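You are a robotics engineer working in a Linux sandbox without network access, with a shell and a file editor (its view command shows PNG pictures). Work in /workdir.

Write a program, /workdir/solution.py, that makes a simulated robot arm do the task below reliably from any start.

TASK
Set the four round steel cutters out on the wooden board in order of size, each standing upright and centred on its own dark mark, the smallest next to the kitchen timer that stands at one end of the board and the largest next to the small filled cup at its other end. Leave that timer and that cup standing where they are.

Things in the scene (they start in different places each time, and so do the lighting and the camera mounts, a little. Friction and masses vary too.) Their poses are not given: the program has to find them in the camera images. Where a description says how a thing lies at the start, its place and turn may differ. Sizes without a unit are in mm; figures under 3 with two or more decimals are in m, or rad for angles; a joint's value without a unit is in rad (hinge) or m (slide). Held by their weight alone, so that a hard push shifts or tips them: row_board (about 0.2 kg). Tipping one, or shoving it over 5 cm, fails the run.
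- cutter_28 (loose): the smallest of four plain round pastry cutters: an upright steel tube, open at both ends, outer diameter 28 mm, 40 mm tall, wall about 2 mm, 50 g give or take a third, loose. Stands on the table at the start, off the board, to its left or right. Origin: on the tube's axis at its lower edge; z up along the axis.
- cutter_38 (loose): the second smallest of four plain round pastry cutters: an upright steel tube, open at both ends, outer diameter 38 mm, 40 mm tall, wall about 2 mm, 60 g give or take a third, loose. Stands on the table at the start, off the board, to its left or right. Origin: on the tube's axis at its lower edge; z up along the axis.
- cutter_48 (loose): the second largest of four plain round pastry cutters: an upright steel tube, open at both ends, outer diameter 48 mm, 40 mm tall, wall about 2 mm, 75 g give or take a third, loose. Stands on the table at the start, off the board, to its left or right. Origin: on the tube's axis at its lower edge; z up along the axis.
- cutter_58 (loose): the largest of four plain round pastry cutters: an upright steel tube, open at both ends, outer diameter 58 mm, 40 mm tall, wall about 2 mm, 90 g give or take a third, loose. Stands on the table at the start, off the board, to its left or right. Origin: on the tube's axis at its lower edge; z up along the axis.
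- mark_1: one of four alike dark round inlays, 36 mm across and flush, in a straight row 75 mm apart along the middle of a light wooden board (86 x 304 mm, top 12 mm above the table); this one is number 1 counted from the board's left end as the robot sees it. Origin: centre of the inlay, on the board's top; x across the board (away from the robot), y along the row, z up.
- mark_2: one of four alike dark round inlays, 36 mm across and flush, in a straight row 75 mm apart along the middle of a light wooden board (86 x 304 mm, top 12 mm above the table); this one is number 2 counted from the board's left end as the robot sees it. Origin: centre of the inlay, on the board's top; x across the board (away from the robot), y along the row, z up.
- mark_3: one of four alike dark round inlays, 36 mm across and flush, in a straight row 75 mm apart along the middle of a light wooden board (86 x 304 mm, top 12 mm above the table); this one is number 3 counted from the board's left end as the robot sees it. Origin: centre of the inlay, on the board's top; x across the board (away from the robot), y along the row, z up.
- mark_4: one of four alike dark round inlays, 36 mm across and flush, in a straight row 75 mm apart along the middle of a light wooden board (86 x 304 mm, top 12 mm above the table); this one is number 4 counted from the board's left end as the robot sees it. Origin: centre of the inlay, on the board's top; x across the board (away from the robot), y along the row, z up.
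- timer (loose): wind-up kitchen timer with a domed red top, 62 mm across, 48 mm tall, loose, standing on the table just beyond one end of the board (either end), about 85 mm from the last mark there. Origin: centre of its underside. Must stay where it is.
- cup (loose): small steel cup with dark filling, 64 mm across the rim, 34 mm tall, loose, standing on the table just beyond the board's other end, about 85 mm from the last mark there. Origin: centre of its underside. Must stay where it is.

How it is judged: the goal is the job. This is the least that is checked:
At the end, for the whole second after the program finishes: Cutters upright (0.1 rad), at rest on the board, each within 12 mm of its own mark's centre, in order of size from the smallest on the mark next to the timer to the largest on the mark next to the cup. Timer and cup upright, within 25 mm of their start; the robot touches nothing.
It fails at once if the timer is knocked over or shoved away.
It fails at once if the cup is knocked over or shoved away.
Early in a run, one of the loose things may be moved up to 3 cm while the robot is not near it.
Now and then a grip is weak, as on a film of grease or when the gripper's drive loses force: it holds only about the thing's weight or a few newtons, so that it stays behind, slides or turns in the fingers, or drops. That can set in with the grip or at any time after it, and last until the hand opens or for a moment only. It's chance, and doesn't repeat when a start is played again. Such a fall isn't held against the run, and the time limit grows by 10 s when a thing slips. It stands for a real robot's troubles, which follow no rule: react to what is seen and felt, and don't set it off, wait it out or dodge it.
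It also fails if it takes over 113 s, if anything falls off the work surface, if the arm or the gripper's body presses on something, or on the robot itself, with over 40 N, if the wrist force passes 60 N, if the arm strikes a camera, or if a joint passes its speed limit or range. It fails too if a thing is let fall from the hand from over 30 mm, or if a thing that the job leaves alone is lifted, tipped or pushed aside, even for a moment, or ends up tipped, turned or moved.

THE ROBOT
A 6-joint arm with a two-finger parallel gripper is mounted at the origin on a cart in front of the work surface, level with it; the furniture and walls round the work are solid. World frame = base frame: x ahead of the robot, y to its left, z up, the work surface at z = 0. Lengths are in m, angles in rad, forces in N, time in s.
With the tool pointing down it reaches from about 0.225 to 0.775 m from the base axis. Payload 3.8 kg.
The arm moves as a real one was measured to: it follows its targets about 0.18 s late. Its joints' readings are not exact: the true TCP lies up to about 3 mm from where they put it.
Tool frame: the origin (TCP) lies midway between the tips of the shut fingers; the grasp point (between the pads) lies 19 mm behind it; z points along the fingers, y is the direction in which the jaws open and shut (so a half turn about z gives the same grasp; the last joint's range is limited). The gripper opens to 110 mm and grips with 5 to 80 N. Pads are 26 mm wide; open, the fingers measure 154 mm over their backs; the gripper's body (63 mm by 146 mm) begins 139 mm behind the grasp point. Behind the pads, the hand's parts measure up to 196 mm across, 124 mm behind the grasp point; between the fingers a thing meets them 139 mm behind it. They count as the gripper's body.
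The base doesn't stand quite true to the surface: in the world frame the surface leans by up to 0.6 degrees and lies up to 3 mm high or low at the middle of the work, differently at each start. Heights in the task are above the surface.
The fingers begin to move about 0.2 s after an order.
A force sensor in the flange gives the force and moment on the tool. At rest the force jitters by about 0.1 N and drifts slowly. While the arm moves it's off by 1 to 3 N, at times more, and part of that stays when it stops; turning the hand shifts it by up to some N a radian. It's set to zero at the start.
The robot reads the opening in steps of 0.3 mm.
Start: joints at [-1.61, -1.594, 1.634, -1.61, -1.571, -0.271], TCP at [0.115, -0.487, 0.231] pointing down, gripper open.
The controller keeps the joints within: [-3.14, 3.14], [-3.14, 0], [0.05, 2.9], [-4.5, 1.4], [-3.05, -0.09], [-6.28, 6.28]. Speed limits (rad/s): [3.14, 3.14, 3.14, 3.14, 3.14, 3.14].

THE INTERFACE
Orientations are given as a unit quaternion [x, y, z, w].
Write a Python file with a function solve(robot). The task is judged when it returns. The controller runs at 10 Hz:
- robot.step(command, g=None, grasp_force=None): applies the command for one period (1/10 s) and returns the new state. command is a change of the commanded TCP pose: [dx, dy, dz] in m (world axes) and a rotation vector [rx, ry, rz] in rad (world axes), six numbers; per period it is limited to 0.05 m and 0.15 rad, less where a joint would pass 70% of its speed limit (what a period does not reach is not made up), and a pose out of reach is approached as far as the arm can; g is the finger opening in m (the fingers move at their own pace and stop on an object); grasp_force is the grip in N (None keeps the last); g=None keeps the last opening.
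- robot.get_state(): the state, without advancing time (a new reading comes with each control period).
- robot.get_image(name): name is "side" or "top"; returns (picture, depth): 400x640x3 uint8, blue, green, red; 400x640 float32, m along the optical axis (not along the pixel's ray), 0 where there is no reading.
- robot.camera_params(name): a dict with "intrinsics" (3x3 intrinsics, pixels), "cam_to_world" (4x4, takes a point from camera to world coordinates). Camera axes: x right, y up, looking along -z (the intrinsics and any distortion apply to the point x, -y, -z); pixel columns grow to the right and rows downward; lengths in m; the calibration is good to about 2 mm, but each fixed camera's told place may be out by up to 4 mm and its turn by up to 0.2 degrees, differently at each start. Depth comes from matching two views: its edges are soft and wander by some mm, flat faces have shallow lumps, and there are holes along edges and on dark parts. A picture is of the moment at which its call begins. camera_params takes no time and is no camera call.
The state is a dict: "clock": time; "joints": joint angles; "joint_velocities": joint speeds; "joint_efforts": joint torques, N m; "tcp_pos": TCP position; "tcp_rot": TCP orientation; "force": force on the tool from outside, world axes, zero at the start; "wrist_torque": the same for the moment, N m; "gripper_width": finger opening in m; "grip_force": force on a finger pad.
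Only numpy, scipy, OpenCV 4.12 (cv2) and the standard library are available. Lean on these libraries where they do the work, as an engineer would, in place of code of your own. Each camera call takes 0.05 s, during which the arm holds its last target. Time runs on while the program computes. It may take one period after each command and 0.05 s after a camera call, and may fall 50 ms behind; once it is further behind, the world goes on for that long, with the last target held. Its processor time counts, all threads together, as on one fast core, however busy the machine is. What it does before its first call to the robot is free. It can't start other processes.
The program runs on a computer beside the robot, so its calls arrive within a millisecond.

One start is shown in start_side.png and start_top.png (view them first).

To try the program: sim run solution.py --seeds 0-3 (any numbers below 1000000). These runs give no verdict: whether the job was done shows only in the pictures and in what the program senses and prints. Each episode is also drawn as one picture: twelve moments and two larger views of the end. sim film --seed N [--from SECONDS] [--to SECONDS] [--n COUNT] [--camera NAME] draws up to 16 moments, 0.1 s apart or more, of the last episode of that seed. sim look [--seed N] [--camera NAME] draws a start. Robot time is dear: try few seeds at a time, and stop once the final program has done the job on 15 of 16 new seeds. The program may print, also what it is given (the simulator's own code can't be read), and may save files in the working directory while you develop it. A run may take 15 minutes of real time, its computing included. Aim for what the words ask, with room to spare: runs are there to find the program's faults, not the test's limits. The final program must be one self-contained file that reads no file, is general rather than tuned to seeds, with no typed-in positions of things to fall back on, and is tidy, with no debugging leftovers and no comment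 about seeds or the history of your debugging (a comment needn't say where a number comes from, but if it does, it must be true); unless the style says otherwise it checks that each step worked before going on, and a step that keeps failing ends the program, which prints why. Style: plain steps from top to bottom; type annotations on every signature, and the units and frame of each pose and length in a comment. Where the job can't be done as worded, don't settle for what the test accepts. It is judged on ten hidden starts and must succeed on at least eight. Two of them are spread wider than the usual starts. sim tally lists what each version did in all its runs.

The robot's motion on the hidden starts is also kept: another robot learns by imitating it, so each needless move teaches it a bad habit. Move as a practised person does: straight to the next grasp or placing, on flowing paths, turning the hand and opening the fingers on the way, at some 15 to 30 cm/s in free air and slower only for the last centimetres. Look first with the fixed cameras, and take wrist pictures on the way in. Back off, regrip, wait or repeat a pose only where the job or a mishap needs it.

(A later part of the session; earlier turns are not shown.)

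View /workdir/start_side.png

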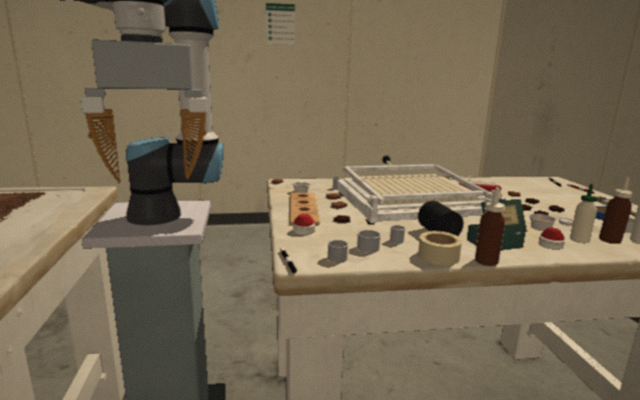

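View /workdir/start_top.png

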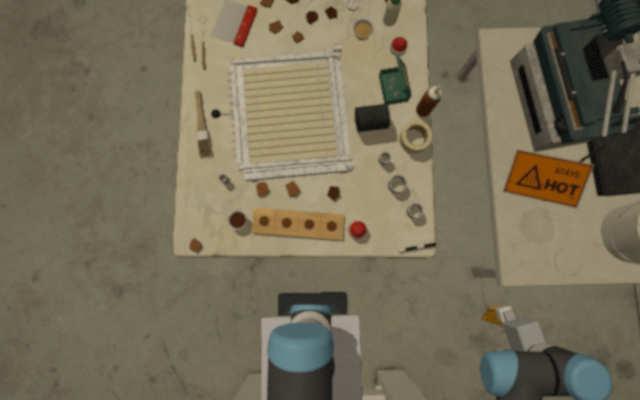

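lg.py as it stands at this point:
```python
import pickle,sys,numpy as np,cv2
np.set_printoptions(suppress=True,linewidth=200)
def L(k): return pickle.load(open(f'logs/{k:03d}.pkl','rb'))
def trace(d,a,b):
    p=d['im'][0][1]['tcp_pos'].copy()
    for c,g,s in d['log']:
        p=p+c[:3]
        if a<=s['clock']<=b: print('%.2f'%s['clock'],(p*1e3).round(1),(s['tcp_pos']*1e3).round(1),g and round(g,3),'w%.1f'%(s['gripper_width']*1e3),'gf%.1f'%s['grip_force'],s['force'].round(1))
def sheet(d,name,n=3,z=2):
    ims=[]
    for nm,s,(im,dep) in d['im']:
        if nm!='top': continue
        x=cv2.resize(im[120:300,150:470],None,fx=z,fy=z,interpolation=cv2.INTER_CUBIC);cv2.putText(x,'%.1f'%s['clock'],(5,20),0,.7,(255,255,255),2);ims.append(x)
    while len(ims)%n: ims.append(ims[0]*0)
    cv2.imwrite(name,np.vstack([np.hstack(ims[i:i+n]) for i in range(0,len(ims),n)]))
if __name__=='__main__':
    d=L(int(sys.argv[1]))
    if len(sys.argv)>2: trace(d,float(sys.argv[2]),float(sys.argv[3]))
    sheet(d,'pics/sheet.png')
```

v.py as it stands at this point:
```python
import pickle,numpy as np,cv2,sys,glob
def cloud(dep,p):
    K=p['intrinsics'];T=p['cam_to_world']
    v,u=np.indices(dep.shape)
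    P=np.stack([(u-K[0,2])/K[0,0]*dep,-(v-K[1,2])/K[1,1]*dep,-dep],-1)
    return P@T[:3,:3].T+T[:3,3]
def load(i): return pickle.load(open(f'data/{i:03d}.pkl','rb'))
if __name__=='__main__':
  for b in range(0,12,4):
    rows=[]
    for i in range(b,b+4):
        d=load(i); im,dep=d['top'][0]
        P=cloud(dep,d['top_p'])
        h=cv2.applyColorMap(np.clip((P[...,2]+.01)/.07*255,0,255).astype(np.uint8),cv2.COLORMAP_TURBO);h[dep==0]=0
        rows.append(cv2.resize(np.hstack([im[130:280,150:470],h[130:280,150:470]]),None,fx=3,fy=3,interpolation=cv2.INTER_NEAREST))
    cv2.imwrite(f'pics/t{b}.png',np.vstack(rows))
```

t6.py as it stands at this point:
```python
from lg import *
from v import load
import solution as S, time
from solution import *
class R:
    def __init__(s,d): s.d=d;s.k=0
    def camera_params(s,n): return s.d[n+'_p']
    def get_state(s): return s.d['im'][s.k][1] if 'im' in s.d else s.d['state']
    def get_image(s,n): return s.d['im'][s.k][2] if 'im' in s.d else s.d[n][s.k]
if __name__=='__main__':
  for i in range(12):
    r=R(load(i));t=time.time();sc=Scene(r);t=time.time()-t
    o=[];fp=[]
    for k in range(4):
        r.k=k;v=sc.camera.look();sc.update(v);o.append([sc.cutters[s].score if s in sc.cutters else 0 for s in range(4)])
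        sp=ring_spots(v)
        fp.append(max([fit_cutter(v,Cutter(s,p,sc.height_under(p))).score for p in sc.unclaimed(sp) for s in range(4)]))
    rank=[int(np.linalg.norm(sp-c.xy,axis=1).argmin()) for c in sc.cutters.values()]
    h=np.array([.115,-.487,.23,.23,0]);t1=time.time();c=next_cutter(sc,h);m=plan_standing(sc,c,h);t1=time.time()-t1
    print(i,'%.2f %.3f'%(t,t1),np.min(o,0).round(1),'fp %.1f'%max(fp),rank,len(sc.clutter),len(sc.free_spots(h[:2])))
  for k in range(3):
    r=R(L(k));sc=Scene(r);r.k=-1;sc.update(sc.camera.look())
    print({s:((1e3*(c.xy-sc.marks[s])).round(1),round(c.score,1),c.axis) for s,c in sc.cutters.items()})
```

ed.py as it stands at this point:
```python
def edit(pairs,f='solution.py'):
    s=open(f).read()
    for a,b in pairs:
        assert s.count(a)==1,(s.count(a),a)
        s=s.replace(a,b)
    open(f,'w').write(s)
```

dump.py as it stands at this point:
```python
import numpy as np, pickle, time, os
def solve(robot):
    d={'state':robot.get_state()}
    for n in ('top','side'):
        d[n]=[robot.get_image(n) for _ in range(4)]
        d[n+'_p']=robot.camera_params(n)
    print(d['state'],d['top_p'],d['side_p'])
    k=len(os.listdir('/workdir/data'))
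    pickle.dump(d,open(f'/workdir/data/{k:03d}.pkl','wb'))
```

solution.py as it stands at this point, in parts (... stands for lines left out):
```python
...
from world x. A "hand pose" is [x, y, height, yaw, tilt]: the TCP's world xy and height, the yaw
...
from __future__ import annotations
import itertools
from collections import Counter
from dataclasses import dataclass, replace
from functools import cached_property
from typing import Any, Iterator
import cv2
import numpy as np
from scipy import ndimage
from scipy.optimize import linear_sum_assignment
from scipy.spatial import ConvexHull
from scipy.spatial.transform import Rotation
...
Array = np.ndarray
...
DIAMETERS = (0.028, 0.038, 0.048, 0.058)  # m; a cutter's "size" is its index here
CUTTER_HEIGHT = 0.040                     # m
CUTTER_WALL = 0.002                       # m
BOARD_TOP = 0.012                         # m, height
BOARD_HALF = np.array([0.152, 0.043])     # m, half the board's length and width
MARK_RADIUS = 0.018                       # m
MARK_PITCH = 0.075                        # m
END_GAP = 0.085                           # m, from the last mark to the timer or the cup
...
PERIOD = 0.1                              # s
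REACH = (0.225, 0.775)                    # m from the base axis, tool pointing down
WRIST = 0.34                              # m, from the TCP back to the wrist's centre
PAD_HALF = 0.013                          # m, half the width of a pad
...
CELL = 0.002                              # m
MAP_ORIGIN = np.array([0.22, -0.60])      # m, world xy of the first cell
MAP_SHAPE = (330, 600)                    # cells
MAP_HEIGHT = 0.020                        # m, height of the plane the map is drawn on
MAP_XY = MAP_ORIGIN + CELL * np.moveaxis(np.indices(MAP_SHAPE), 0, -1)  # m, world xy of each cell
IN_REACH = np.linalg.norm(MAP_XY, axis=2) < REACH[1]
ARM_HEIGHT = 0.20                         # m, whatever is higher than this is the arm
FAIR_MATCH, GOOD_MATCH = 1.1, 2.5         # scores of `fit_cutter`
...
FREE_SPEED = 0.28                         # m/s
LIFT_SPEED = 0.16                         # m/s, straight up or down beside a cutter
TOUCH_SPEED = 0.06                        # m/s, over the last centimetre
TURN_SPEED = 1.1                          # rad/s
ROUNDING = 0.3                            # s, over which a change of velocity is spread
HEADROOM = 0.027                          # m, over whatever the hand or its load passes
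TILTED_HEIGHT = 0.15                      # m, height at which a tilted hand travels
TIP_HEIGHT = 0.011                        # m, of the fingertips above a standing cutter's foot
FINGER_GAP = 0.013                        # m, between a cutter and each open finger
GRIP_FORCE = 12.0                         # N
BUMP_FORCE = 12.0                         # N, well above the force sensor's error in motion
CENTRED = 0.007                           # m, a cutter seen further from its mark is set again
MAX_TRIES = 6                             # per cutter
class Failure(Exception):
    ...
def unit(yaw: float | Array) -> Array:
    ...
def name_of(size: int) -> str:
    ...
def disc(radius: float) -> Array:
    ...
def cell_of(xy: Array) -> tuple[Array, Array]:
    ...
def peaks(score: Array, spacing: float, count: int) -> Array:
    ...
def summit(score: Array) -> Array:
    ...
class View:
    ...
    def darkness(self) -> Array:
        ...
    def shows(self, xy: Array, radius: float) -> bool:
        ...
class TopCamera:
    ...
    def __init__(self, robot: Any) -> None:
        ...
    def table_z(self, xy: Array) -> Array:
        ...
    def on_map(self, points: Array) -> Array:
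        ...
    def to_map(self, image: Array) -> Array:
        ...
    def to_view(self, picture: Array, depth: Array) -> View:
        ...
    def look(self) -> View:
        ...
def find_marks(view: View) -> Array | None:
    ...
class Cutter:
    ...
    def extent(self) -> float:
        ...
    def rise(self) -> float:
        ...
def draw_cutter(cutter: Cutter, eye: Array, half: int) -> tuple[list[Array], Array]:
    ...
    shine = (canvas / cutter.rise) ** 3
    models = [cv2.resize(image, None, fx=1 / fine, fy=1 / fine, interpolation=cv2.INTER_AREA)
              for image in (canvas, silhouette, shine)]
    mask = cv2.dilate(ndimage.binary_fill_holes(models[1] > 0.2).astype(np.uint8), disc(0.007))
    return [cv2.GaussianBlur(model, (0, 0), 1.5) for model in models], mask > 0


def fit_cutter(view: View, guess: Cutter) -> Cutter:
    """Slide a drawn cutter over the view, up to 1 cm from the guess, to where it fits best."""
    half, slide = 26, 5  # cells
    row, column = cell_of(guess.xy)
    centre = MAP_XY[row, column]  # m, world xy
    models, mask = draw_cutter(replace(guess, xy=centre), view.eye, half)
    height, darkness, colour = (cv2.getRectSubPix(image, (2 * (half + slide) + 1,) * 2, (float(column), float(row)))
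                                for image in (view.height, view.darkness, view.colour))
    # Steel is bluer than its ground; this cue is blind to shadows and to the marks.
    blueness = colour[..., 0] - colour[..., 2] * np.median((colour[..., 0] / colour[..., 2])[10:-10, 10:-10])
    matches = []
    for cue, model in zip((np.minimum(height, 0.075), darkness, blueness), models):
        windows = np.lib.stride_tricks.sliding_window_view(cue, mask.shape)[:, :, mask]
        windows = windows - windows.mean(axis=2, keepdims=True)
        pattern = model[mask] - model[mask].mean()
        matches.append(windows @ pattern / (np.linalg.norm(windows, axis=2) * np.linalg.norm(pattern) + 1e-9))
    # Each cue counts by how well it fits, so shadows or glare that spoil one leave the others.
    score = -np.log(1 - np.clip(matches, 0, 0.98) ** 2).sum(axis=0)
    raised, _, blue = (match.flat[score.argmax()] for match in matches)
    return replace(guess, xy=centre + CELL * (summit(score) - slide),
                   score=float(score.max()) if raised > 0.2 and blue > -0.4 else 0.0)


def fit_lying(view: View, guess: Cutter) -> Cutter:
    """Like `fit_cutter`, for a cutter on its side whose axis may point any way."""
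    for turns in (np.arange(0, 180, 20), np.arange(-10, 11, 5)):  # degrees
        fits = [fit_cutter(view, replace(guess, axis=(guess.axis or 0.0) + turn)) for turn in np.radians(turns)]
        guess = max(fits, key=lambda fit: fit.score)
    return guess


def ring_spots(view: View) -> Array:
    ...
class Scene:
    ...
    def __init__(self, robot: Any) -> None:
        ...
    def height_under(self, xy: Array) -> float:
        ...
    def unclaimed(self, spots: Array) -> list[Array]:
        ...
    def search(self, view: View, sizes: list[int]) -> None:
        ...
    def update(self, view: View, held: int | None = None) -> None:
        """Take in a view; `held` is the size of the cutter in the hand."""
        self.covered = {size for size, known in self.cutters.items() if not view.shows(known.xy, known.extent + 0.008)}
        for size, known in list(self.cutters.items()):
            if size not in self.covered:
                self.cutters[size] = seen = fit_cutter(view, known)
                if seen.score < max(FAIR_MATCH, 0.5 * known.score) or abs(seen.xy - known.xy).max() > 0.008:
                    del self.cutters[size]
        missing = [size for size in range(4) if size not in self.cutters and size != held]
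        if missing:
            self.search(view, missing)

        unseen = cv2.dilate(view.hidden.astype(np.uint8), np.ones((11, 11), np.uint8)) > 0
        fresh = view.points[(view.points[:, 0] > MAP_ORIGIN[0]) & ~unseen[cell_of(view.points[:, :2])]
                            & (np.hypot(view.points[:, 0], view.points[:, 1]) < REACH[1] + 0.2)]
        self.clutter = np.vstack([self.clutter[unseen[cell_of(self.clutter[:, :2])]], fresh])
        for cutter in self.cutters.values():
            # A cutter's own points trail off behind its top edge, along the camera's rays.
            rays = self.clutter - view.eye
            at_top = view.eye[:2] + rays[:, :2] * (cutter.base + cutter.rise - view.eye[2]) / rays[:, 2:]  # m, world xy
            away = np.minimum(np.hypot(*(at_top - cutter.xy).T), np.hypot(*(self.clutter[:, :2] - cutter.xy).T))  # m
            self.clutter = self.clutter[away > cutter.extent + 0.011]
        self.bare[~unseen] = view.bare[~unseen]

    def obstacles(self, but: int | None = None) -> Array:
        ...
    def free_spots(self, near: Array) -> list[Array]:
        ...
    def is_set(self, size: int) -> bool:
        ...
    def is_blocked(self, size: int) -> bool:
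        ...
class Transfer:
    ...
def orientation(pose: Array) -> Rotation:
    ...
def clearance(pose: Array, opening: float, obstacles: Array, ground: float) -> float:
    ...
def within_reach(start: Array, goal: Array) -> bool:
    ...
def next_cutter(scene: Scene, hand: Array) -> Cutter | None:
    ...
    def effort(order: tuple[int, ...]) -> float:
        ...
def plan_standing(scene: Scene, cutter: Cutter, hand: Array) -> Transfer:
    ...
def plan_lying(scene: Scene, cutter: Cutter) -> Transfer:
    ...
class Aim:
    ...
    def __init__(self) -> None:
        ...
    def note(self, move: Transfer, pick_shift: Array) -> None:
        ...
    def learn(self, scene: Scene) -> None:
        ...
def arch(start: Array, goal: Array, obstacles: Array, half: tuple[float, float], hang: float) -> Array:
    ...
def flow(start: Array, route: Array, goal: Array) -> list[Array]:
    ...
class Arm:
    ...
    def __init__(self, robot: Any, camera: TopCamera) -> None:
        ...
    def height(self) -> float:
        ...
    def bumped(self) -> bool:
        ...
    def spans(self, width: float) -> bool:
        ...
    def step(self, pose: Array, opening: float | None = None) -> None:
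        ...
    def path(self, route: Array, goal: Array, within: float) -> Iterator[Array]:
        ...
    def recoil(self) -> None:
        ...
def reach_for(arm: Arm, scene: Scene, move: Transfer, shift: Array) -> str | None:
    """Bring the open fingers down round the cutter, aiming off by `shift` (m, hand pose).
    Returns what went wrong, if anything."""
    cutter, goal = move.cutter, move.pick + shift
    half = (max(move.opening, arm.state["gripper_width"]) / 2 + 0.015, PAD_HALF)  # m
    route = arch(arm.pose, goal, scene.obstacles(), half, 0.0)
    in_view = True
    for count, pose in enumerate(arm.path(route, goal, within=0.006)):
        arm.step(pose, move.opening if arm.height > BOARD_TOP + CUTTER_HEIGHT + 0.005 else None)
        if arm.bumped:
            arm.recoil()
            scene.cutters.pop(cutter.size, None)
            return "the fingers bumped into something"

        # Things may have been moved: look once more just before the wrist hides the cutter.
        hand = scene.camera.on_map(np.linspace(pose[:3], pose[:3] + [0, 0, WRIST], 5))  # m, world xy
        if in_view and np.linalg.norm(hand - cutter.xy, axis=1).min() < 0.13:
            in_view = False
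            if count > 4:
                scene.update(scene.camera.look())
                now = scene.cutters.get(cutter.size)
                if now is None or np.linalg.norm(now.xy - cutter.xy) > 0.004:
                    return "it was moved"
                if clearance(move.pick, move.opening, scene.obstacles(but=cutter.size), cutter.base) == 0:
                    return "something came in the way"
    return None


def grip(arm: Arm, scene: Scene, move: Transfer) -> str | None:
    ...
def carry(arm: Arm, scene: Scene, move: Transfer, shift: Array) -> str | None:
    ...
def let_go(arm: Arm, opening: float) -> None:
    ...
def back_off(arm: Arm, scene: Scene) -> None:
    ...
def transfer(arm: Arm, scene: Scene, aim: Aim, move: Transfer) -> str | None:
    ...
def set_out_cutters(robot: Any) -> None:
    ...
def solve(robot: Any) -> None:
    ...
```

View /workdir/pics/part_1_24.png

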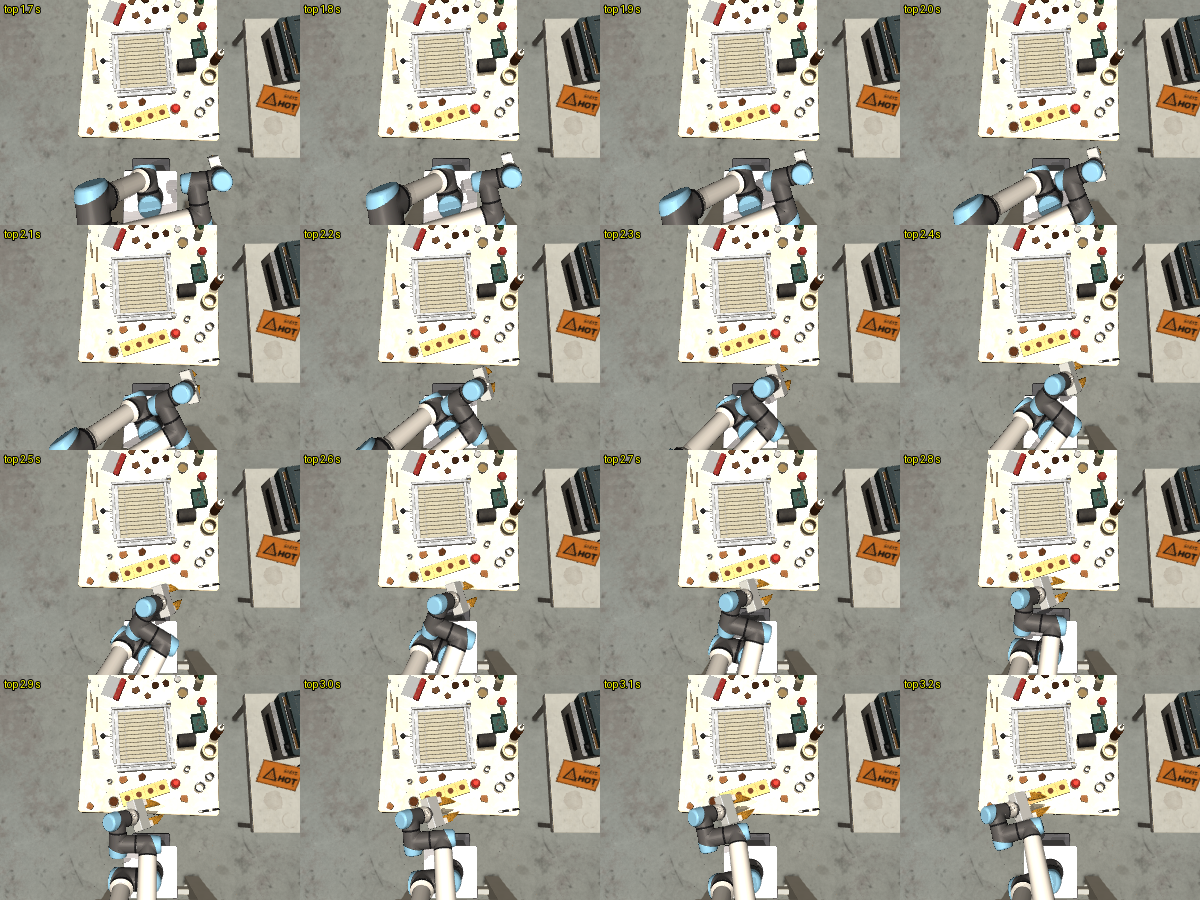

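```bash
cd /workdir; (cat solution.py; cat <<'E'
def solve(robot):
    sc=Scene(robot);last={z:c.xy for z,c in sc.cutters.items()}
    while robot.get_state()['clock']<6:
        t=robot.get_state()['clock'];sc.update(sc.camera.look());moved=False
        for z,c in sc.cutters.items():
            if np.linalg.norm(c.xy-last[z])>.003: print(round(t,2),z,((c.xy-last[z])*1e3).round())
            last[z]=c.xy
        robot.step(np.zeros(6))
E
) > devw.py; sim run devw.py --seeds 20-22 | grep -v -e peaks -e drawn
```

```bash
cd /workdir; cat > t7.py <<'E'
from lg import *
from v import load
from solution import *
from t6 import R
import time
for i in (0,2,5):
    sc=Scene(R(load(i)));cnt=Counter();rng=np.random.default_rng(0);T=0
    for n in range(120):
        size=rng.integers(4);xy=np.array([rng.uniform(.39,.62),rng.uniform(-.36,.36)]);c=Cutter(size,xy,sc.height_under(xy),rng.uniform(0,np.pi))
        ob=sc.obstacles(size);near=np.hypot(*(ob[:,:2]-xy).T)<c.extent
        if (ob[near,2]>c.base+.008).any(): continue
        t=time.time()
        try: m=plan_lying(sc,c);cnt['up' if m.result.axis is None else 'move']+=1
        except Failure: cnt['fail']+=1;print('  fail',size,xy.round(2),round(np.degrees(c.axis)));continue
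        T=max(T,time.time()-t)
        if m.result.axis is not None:
            try: cnt['then '+('up' if plan_lying(sc,m.result).result.axis is None else 'move')]+=1
            except Failure: cnt['then fail']+=1
    print(i,cnt,T,np.round(sc.free_spots(xy),2).tolist())
E
python3 t7.py
```

```text
seed 20: ran (7.32 s, 0.12 s of it while the program computed)
seed 21: ran (7.35 s, 0.15 s of it while the program computed)
  printed:
    2.9 0 [-1.  5.]
    4.1 0 [-0.  3.]
seed 22: ran (7.36 s, 0.61 s of it while the program computed)
  printed:
    4.97 0 [ 2. -2.]
    5.23 0 [-3.  2.]
3 run
```

```text
0 Counter({'up': 56, 'move': 7, 'then up': 4, 'then move': 3}) 0.024194717407226562 [[0.53, 0.1], [0.5, 0.19], [0.5, 0.19], [0.62, 0.27], [0.56, 0.37], [0.48, 0.36], [0.45, -0.25], [0.46, -0.31]]
  fail 0 [0.56 0.15] 168
  fail 0 [ 0.46 -0.06] 147
  fail 2 [0.58 0.02] 146
  fail 0 [ 0.52 -0.2 ] 100
2 Counter({'up': 38, 'move': 13, 'then up': 13, 'fail': 4}) 0.02935647964477539 [[0.41, -0.02], [0.41, -0.02], [0.46, 0.33], [0.48, 0.37], [0.4, -0.19], [0.53, -0.33], [0.44, -0.35], [0.44, -0.35]]
  fail 0 [0.56 0.15] 168
  fail 3 [ 0.47 -0.3 ] 117
  fail 0 [ 0.54 -0.  ] 29
5 Counter({'up': 50, 'move': 9, 'then up': 6, 'then move': 3, 'fail': 3}) 0.03545522689819336 [[0.52, 0.13], [0.51, -0.01], [0.61, 0.28], [0.44, 0.28], [0.54, -0.15], [0.48, 0.36], [0.41, -0.32], [0.56, -0.37]]
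```

```bash
cd /workdir; cat > t8.py <<'E'
from lg import *
from solution import *
from t6 import R
for k,z,a,b in ((0,0,2.5,5.6),(1,1,2.6,5.7),(2,2,0,1.5),(3,1,2.8,5.6),(4,3,2.6,5.6),(5,3,2.9,6.2),(6,0,2.8,6.6),(9,0,0,3.36)):
    d=L(k);sc=Scene(R(d));p=np.array([*sc.cutters[z].xy,.02])
    f=lambda t:min([np.linalg.norm(s['tcp_pos']-p) for _,_,s in d['log'] if s['clock']<=t+.05]+[9])
    print(k,z,p.round(2),'not yet at %.2f, moved by %.2f'%(f(a),f(b)))
for k in (4,6):
    d=L(k);r=R(d);sc=Scene(r)
    for i in range(8):
        r.k=i;sc.update(sc.camera.look());c=sc.cutters.get(0);print(k,'%.1f'%d['im'][i][1]['clock'],c and (c.xy.round(4),round(c.score,1),0 in sc.covered))
cv2.imwrite('pics/b.png',cv2.resize(np.vstack([L(k)['im'][0][2][0][130:280,150:470] for k in (4,6)]),None,fx=4,fy=4,interpolation=cv2.INTER_CUBIC))
E
python3 t8.py
```

View /workdir/pics/b.png

```text
0 0 [0.58 0.32 0.02] not yet at 0.71, moved by 0.34
1 1 [ 0.57 -0.15  0.02] not yet at 0.29, moved by 0.12
2 2 [ 0.48 -0.25  0.02] not yet at 9.00, moved by 0.25
3 1 [0.54 0.33 0.02] not yet at 0.69, moved by 0.38
4 3 [0.51 0.36 0.02] not yet at 0.74, moved by 0.33
5 3 [ 0.53 -0.25  0.02] not yet at 0.16, moved by 0.07
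6 0 [ 0.66 -0.25  0.02] not yet at 0.21, moved by 0.14
9 0 [0.54 0.26 0.02] not yet at 9.00, moved by 0.27
4 0.0 (array([ 0.5384, -0.1328]), 2.8, False)
4 1.4 (array([ 0.5378, -0.1301]), 3.1, False)
4 2.6 (array([ 0.5376, -0.1306]), 2.8, False)
4 5.6 (array([ 0.5382, -0.1305]), 3.1, False)
4 6.6 (array([ 0.539 , -0.1315]), 2.9, False)
4 7.9 (array([ 0.539 , -0.1315]), 2.9, True)
4 10.6 None
4 13.0 None
6 0.0 (array([ 0.6571, -0.2489]), 3.5, False)
6 1.5 (array([ 0.6578, -0.2485]), 3.6, False)
6 2.8 (array([ 0.6565, -0.2494]), 4.2, False)
6 6.6 (array([ 0.6465, -0.2373]), 4.0, False)
6 9.0 (array([ 0.6466, -0.2371]), 3.8, False)
6 11.5 (array([ 0.6465, -0.2373]), 3.8, False)
6 13.1 (array([ 0.647 , -0.2373]), 3.7, False)
6 14.6 (array([ 0.647 , -0.2373]), 3.7, True)
```

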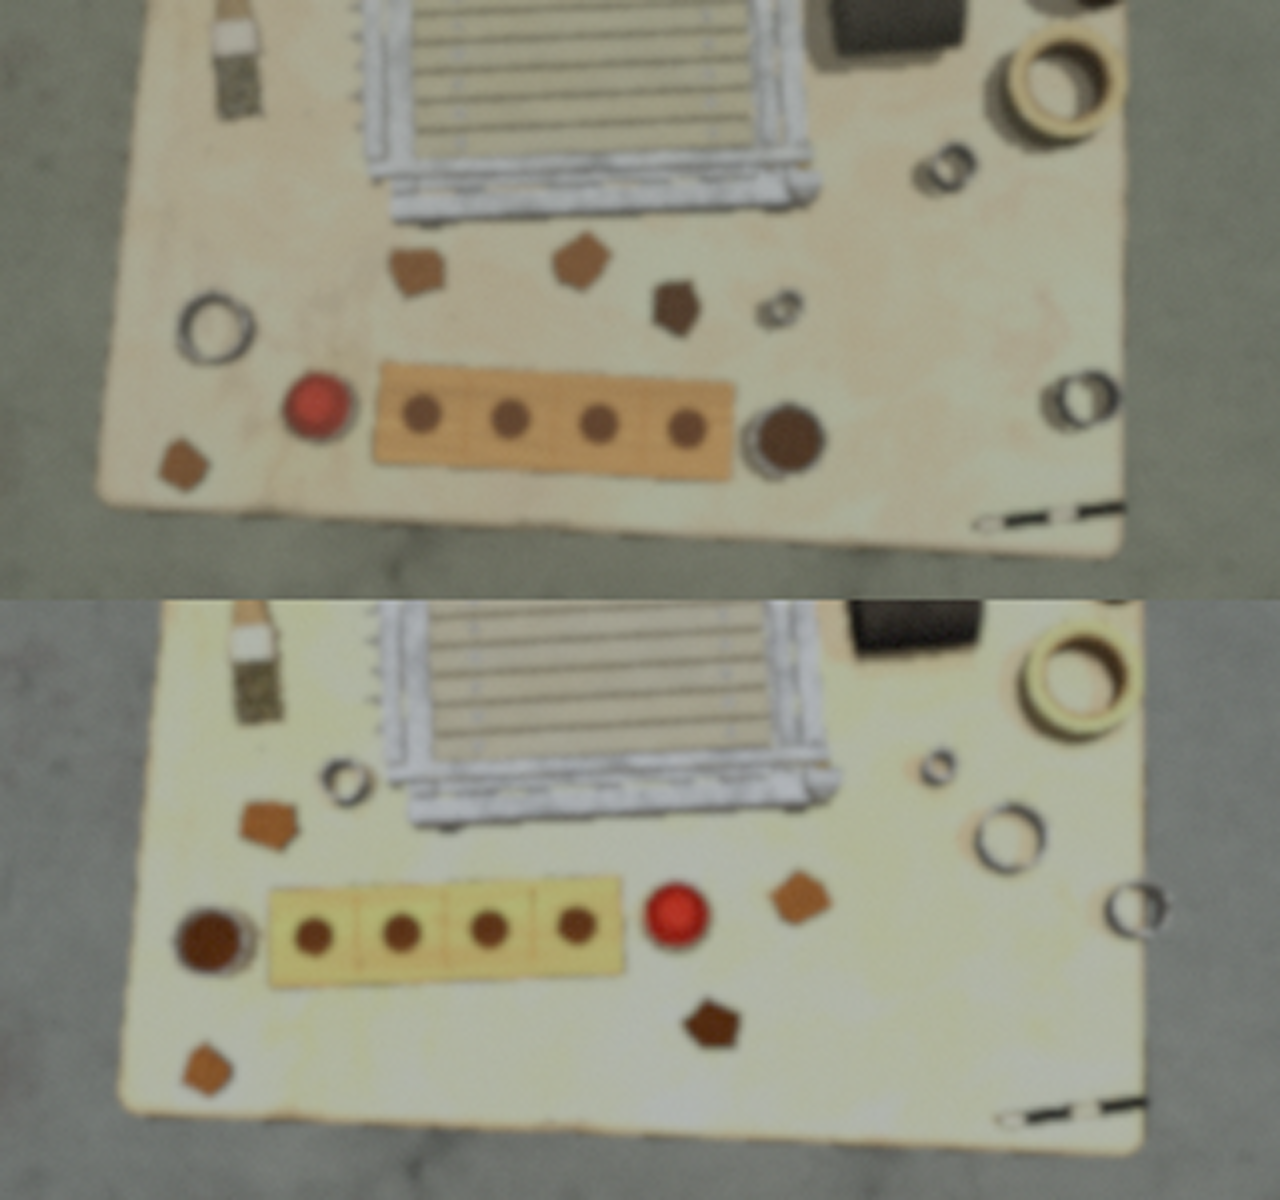

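```bash
cd /workdir; cat > t9.py <<'E'
from lg import *
from solution import *
from t6 import R
from v import load
ims=[]
for d,z in ((L(6),2),(L(1),0)):
    r=R(d);sc=Scene(r)
    for i in range(2):
        r.k=i;v=sc.camera.look();sc.update(v);c=sc.cutters.get(z);print(c,[round(fit_cutter(v,replace(c,size=s)).score,1) for s in range(4)],np.linalg.norm(ring_spots(v)-c.xy,axis=1).argmin())
        i,j=cell_of(c.xy);sl=np.s_[i-30:i+30,j-30:j+30];col=v.colour[sl];b=col[...,0]-col[...,2]*np.median(col[...,0]/col[...,2])
        n=lambda a:cv2.cvtColor(cv2.normalize(a,None,0,255,cv2.NORM_MINMAX).astype(np.uint8),cv2.COLOR_GRAY2BGR)
        ims.append(np.hstack([col.astype(np.uint8),n(v.height[sl]),n(v.darkness[sl]),n(b),n(cv2.morphologyEx(v.darkness,cv2.MORPH_TOPHAT,disc(.016))[sl]),n(v.bare[sl]*1.)]))
cv2.imwrite('pics/b.png',cv2.resize(np.vstack(ims),None,fx=4,fy=4,interpolation=0))
E
python3 t9.py
```

View /workdir/pics/b.png

```text
Cutter(size=2, xy=array([ 0.53489867, -0.4144522 ]), base=0.0, axis=None, score=1.1617202758789062) [0.2, 0.6, 1.2, 0.4] 3
Cutter(size=2, xy=array([ 0.53443857, -0.41460354]), base=0.0, axis=None, score=1.2383285760879517) [0.2, 0.6, 1.2, 0.4] 3
Cutter(size=0, xy=array([ 0.47307226, -0.4248354 ]), base=0.0, axis=None, score=1.632796049118042) [1.6, 0.5, 0.0, 0.0] 5
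Cutter(size=0, xy=array([ 0.47338681, -0.42468068]), base=0.0, axis=None, score=1.7860914468765259) [1.8, 0.5, 0.1, 0.0] 7
```

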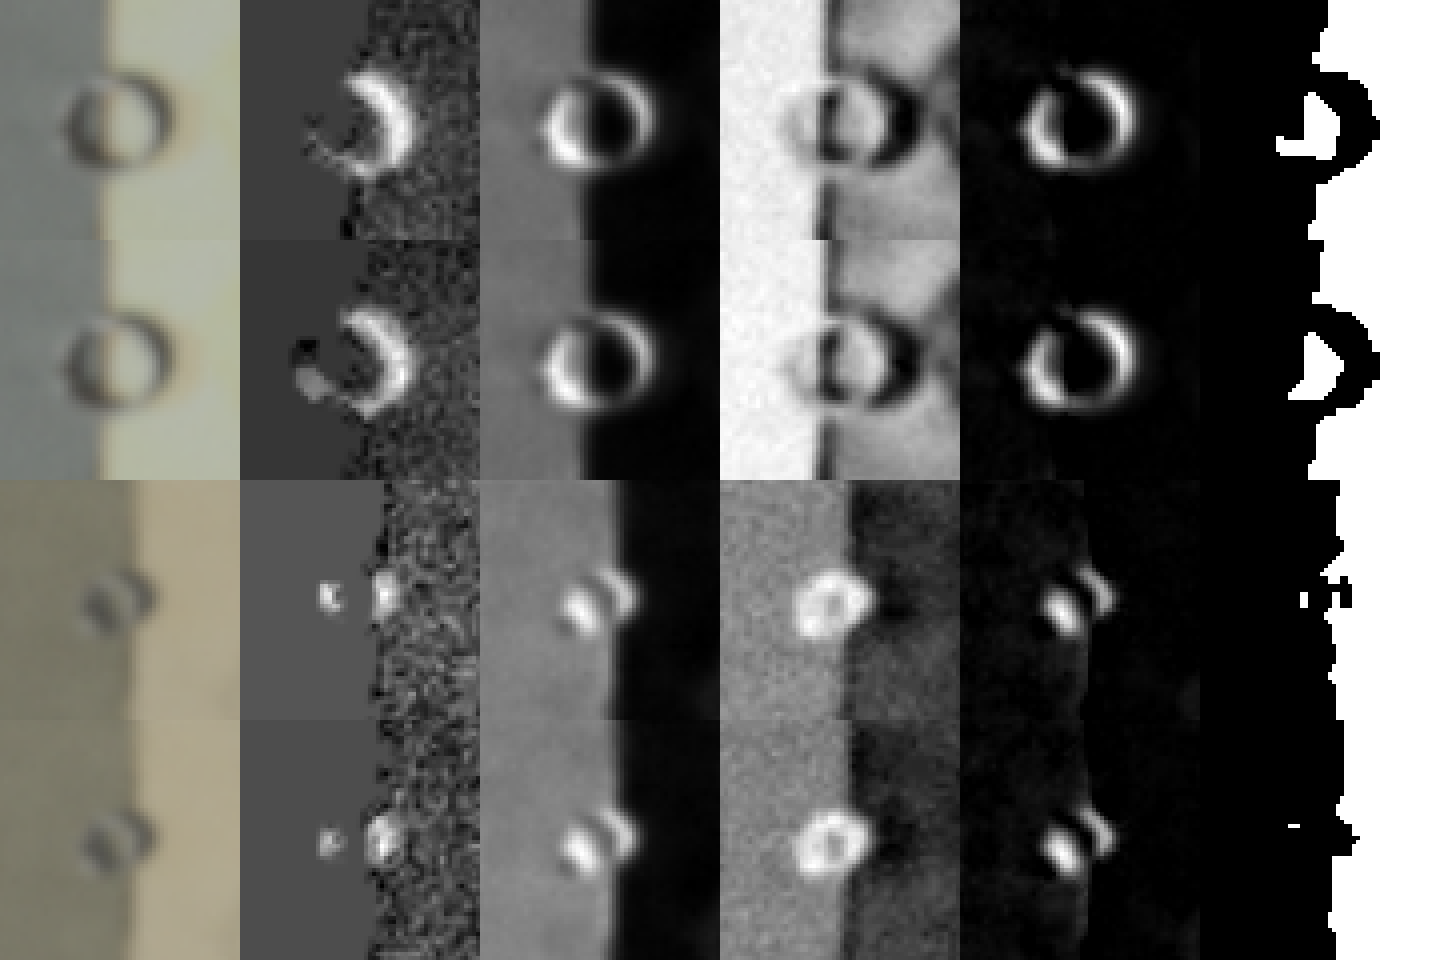

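```bash
cd /workdir; python3 - <<'E'
from ed import edit
s=open('solution.py').read()
a=s.index("    # Steel is bluer than its ground; this cue");b=s.index("def fit_lying")
edit([(s[a:b],'''    # Steel is bluer than its ground; this cue is blind to shadows and to the marks.
    blue_share = colour[..., 0] / colour[..., 2]
    ground_share = np.median(blue_share[10:-10, 10:-10])
    blueness = colour[..., 0] - ground_share * colour[..., 2]
    matches = [correlate(np.minimum(height, 0.075), models[0], mask)]
    for cue, model in ((darkness, models[1]), (blueness, models[2])):
        # At the table's edge the ground changes behind the cutter: try the thin features alone too.
        thin = cv2.morphologyEx(cue, cv2.MORPH_TOPHAT, disc(0.016))
        matches.append(max(correlate(cue, model, mask), correlate(thin, model, mask), key=np.max))
    # Each cue counts by how well it fits, so shadows or glare that spoil one leave the others.
    score = -np.log(1 - np.clip(matches, 0, 0.98) ** 2).sum(axis=0)
    i, j = np.unravel_index(score.argmax(), score.shape)
    grey = np.average(blue_share[i:i + len(mask), j:j + len(mask)], weights=models[1]) > 0.8 * ground_share
    return replace(guess, xy=centre + CELL * (summit(score) - slide),
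                   score=float(score[i, j]) if grey and matches[0][i, j] > 0.2 else 0.0)


'''),
("def fit_cutter(",'''def correlate(cue: Array, model: Array, mask: Array) -> Array:
    """Correlation, within `mask`, of `model` with each window of the larger `cue`."""
    windows = np.lib.stride_tricks.sliding_window_view(cue, mask.shape)[:, :, mask]
    windows = windows - windows.mean(axis=2, keepdims=True)
    pattern = model[mask] - model[mask].mean()
    return windows @ pattern / (np.linalg.norm(windows, axis=2) * np.linalg.norm(pattern) + 1e-9)


def fit_cutter('''),
("""                self.cutters[size] = seen = fit_cutter(view, known)
                if seen.score < max(FAIR_MATCH, 0.5 * known.score) or abs(seen.xy - known.xy).max() > 0.008:
                    del self.cutters[size]
""","""                seen = fit_cutter(view, known)
                if seen.score < max(FAIR_MATCH, 0.5 * known.score) or abs(seen.xy - known.xy).max() > 0.008:
                    del self.cutters[size]
                else:  # averaging with the earlier sightings steadies its place
                    self.cutters[size] = replace(seen, xy=(seen.xy + known.xy) / 2) if known.score else seen
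"""),
("now.xy - cutter.xy) > 0.004","now.xy - cutter.xy) > 0.005"),
])
E
sed -i "s/range(4)\]/range(2 if n=='top' else 1)]/; s/^    print.*//" dump.py; sim run dump.py --seeds 100-129 | tail -1
cat > t10.py <<'E'
from lg import *
from v import load
from solution import *
from t6 import R
import os,time
ims=[]
for nm,d in [(i,load(i)) for i in range(len(os.listdir('data')))]+[('L%d'%k,L(k)) for k in range(3,9)]:
    r=R(d)
    try: t=time.time();sc=Scene(r);t=time.time()-t
    except Failure as e: print(nm,e);continue
    r.k=1;v=sc.camera.look();a={z:c for z,c in sc.cutters.items()};sc.update(v);sp=ring_spots(v)
    fp=max([fit_cutter(v,Cutter(s,p,sc.height_under(p))).score for p in sc.unclaimed(sp) for s in range(4)])
    rank=max(int(np.linalg.norm(sp-c.xy,axis=1).argmin()) for c in sc.cutters.values())
    alt=max(fit_cutter(v,replace(c,size=s)).score/c.score for c in sc.cutters.values() for s in range(4) if s!=c.size)
    h=np.array([.115,-.487,.23,.23,0]);pl=[]
    for z,c in sorted(sc.cutters.items()):
        try:
            m=plan_standing(sc,c,h);rt=arch(m.pick,m.place,sc.obstacles(z),(m.width/2+.012,m.width/2),.011)
            pl.append('%d/%d%s r%.0f h%.0f'%(round(np.degrees(m.pick[3])),round(np.degrees(m.place[3])),'!'*int(m.pick[2]>.012),1e3*clearance(m.pick,m.opening,sc.obstacles(z),0),1e3*rt[:,2].max()))
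        except Failure as e: pl.append(str(e))
    print(nm,'%.2f'%t,len(a),np.round([min(a[z].score,sc.cutters[z].score) for z in sorted(a) if z in sc.cutters],1),'fp %.1f alt %.2f rank %d'%(fp,alt,rank),'|'.join(pl))
    im=np.clip(v.colour*1.2,0,255).astype(np.uint8);P=lambda xy:tuple(int(x) for x in cell_of(xy)[::-1])
    for z,c in sc.cutters.items(): cv2.line(im,P(c.xy),P(sc.marks[z]),[(0,0,255),(0,200,0),(255,0,0),(0,0,0)][z])
    ims.append(im[40:270,70:540][::-1,::-1])
cv2.imwrite('pics/b.png',np.vstack([np.hstack(ims[i:i+4]) for i in range(12,44,4)]))
E
OMP_NUM_THREADS=1 python3 t10.py
```

View /workdir/pics/b.png

```text
30 run
0 0.33 4 [2.2 4.2 4.8 4.1] fp 0.5 alt 0.22 rank 6 10/10 r52 h89|90/90 r18 h88|10/10 r54 h89|10/10 r50 h62
1 0.44 4 [4.7 4.1 3.9 3.7] fp 0.5 alt 0.21 rank 4 10/10 r68 h56|10/10 r25 h88|10/10 r27 h88|10/10 r51 h88
2 0.39 4 [3.2 3.1 3.2 2.7] fp 0.4 alt 0.43 rank 4 10/10 r66 h87|10/10 r54 h56|10/10 r29 h81|10/10 r29 h87
3 0.41 4 [4.  4.3 4.3 4.8] fp 0.4 alt 0.16 rank 4 10/10 r51 h90|10/10 r29 h87|10/10 r41 h90|10/10 r59 h63
4 0.41 4 [3.9 2.  3.  3.2] fp 0.4 alt 0.33 rank 3 10/10 r25 h126|50/50 r22 h61|10/10 r27 h61|10/10 r36 h83
5 0.25 4 [3.5 3.  3.2 3.4] fp 0.0 alt 0.24 rank 3 10/10 r56 h54|0/0 r21 h85|10/10 r24 h88|0/0 r28 h55
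6 0.28 4 [2.8 2.8 3.3 2.9] fp 0.4 alt 0.34 rank 3 10/10 r44 h78|10/10 r44 h78|10/10 r31 h64|10/10 r67 h83
7 0.27 4 [5.2 3.8 3.5 3.9] fp 0.5 alt 0.24 rank 3 10/10 r23 h56|-50/-50 r16 h119|10/10 r24 h78|10/10 r59 h86
8 0.27 4 [3.7 3.7 3.7 3.2] fp 0.3 alt 0.21 rank 4 10/10 r16 h58|0/0 r21 h62|10/10 r22 h78|30/30 r1000 h85
9 0.27 4 [2.9 3.7 3.8 2.9] fp 0.3 alt 0.31 rank 5 10/10 r36 h56|10/10 r53 h57|40/40 r20 h78|10/10 r36 h62
10 0.28 4 [5.  4.  3.2 4. ] fp 0.4 alt 0.21 rank 3 10/10! r81 h57|-20/-20 r21 h90|-30/-30 r21 h90|70/50 r21 h90
11 0.30 4 [3.5 3.2 3.6 3. ] fp 0.4 alt 0.41 rank 4 10/10 r23 h53|10/10 r28 h63|0/0 r21 h78|0/0 r24 h63
12 0.28 4 [3.4 3.4 3.9 3.9] fp 0.4 alt 0.21 rank 4 20/20 r10 h135|-70/-70 r24 h55|-10/-10 r23 h87|-50/-50 r20 h78
13 0.41 4 [2.9 3.4 2.4 2.6] fp 0.4 alt 0.26 rank 3 70/60 r23 h61|-30/-30 r24 h55|60/60 r27 h64|10/10 r25 h78
14 0.29 4 [3.5 3.6 2.6 3.5] fp 0.4 alt 0.20 rank 5 10/10 r31 h86|10/10 r33 h61|10/10 r43 h86|-20/-20 r20 h84
15 0.32 4 [3.2 3.5 3.7 2.7] fp 0.5 alt 0.26 rank 3 10/10 r66 h61|10/10 r29 h72|10/10 r27 h85|10/10 r28 h85
16 0.38 4 [4.6 4.6 4.8 5.4] fp 0.4 alt 0.19 rank 4 10/10 r23 h62|10/10 r24 h60|10/10 r40 h78|10/10 r34 h86
17 0.34 4 [2.2 3.2 3.1 4.1] fp 0.6 alt 0.38 rank 4 -20/-20 r27 h60|10/10 r24 h89|10/10 r28 h61|-30/-30 r48 h61
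18 0.42 4 [3.1 1.8 3.1 3.8] fp 0.4 alt 0.52 rank 4 10/10 r29 h85|10/10 r51 h85|10/10 r36 h86|10/10 r68 h60
19 0.43 4 [3.2 3.2 2.  3.8] fp 0.4 alt 0.39 rank 3 10/10 r28 h56|-50/-50 r20 h62|-50/-50 r23 h78|0/0 r21 h78
20 0.35 4 [5.  3.6 4.8 3.7] fp 0.5 alt 0.35 rank 5 10/10 r27 h87|10/10 r102 h62|10/10 r22 h87|10/10 r28 h82
21 0.37 4 [3.1 3.1 1.8 3.6] fp 0.4 alt 0.50 rank 4 10/10 r36 h78|10/10 r35 h54|10/10 r52 h64|10/10 r1000 h57
22 0.41 4 [4.7 4.7 4.8 4.7] fp 0.5 alt 0.16 rank 4 20/20 r22 h78|10/10 r24 h78|10/10 r23 h62|10/10 r23 h86
23 0.38 4 [2.3 3.1 2.9 2.6] fp 0.5 alt 0.28 rank 4 10/10 r55 h78|20/20 r25 h61|10/10 r56 h64|10/10 r21 h136
24 0.39 4 [3.4 3.7 3.9 4.1] fp 0.5 alt 0.24 rank 4 -50/-40 r21 h86|10/10 r27 h59|0/0 r18 h111|-40/-40 r26 h86
25 0.45 4 [4.1 4.2 2.4 4.8] fp 0.4 alt 0.29 rank 3 -40/-40 r24 h108|-30/-30 r22 h63|10/10 r43 h78|10/10 r26 h107
26 0.38 4 [2.3 3.5 3.6 3. ] fp 0.0 alt 0.23 rank 8 10/10 r42 h60|10/0 r26 h88|10/10 r31 h55|10/10 r35 h78
27 0.42 4 [4.3 3.3 1.6 4. ] fp 0.4 alt 0.37 rank 3 10/10 r28 h87|10/10 r48 h87|10/10 r53 h87|10/10 r35 h61
28 0.42 4 [4.  1.9 2.5 2.8] fp 0.4 alt 0.30 rank 4 20/20 r22 h55|10/10 r45 h78|10/10 r21 h88|10/10 r38 h80
29 0.41 4 [3.2 2.7 3.1 2.5] fp 0.4 alt 0.31 rank 4 30/30 r25 h88|-20/-30 r27 h88|10/10 r31 h55|10/10 r49 h88
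30 0.45 4 [4.3 4.3 4.5 5.1] fp 0.5 alt 0.17 rank 4 10/10 r31 h85|40/40 r9 h127|10/10 r22 h62|10/10 r22 h62
31 0.30 4 [3.8 3.8 3.7 4.3] fp 0.4 alt 0.22 rank 7 -70/-70! r22 h60|10/10 r31 h78|10/10 r34 h78|30/30 r20 h84
32 0.27 4 [3.4 3.2 2.9 2.7] fp 0.2 alt 0.28 rank 4 30/30 r23 h64|10/10 r46 h85|10/10 r25 h78|20/20 r25 h64
33 0.35 4 [3.7 4.8 5.7 4.8] fp 0.4 alt 0.18 rank 3 -30/-30 r24 h86|10/10 r38 h78|40/40 r14 h127|10/10 r47 h60
34 0.35 4 [4.7 4.5 5.1 5.1] fp 0.5 alt 0.19 rank 3 20/20 r16 h61|10/10 r68 h55|30/30 r27 h61|10/10 r25 h61
35 0.33 4 [3.4 3.4 2.  2.9] fp 0.4 alt 0.82 rank 4 10/10 r1000 h59|-10/-10 r21 h54|10/10 r29 h78|-10/-10 r23 h89
36 0.32 4 [4.  4.4 3.9 4.2] fp 0.5 alt 0.19 rank 3 10/10 r70 h64|0/0 r26 h78|50/50 r25 h57|10/10 r25 h78
37 0.37 4 [4.2 4.8 4.7 4.5] fp 0.4 alt 0.16 rank 4 10/10 r24 h63|-30/-30 r20 h78|70/70 r25 h78|10/10 r31 h85
38 0.29 4 [5.4 4.9 4.1 5.1] fp 0.4 alt 0.27 rank 5 -20/-20 r20 h62|-20/-20 r25 h78|10/10 r66 h79|20/20 r24 h78
39 0.41 4 [6.  4.9 5.  5.2] fp 0.5 alt 0.17 rank 3 10/10 r81 h86|0/0 r24 h63|20/20 r24 h62|10/10 r19 h78
40 0.45 4 [4.  4.7 4.4 3.1] fp 0.5 alt 0.19 rank 4 10/10 r20 h62|10/10 r108 h89|20/20 r21 h62|30/30 r20 h62
41 0.36 4 [4.5 3.7 4.1 3.4] fp 0.4 alt 0.22 rank 4 10/10 r47 h55|10/10 r41 h87|10/10 r24 h87|60/60 r23 h86
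L3 0.43 4 [2.9 2.7 3.6 3.1] fp 0.4 alt 0.26 rank 4 10/10 r22 h63|10/10 r1000 h75|10/10 r26 h78|10/10 r22 h63
L4 0.43 4 [2.9 2.9 2.2 4.1] fp 0.4 alt 0.31 rank 4 40/40 r22 h56|10/10 r36 h78|10/10 r43 h60|10/10 r33 h88
L5 0.43 4 [3.  2.5 3.7 2.8] fp 0.4 alt 0.54 rank 4 10/10 r38 h89|10/10 r43 h89|10/10 r29 h55|10/10 r52 h88
L6 0.28 4 [4.1 3.7 1.9 3.6] fp 0.2 alt 0.36 rank 3 -10/-10 r26 h87|20/20 r15 h136|10/10 r44 h87|10/10 r21 h87
L7 0.42 4 [3.2 3.5 3.3 2.9] fp 0.4 alt 0.37 rank 4 10/10 r32 h86|10/10 r29 h78|10/10 r23 h63|10/10 r27 h87
L8 0.45 4 [3.  2.8 2.9 3.1] fp 0.1 alt 0.24 rank 3 -40/-30 r19 h56|10/10 r39 h84|10/10 r27 h84|0/-40 r23 h84
```

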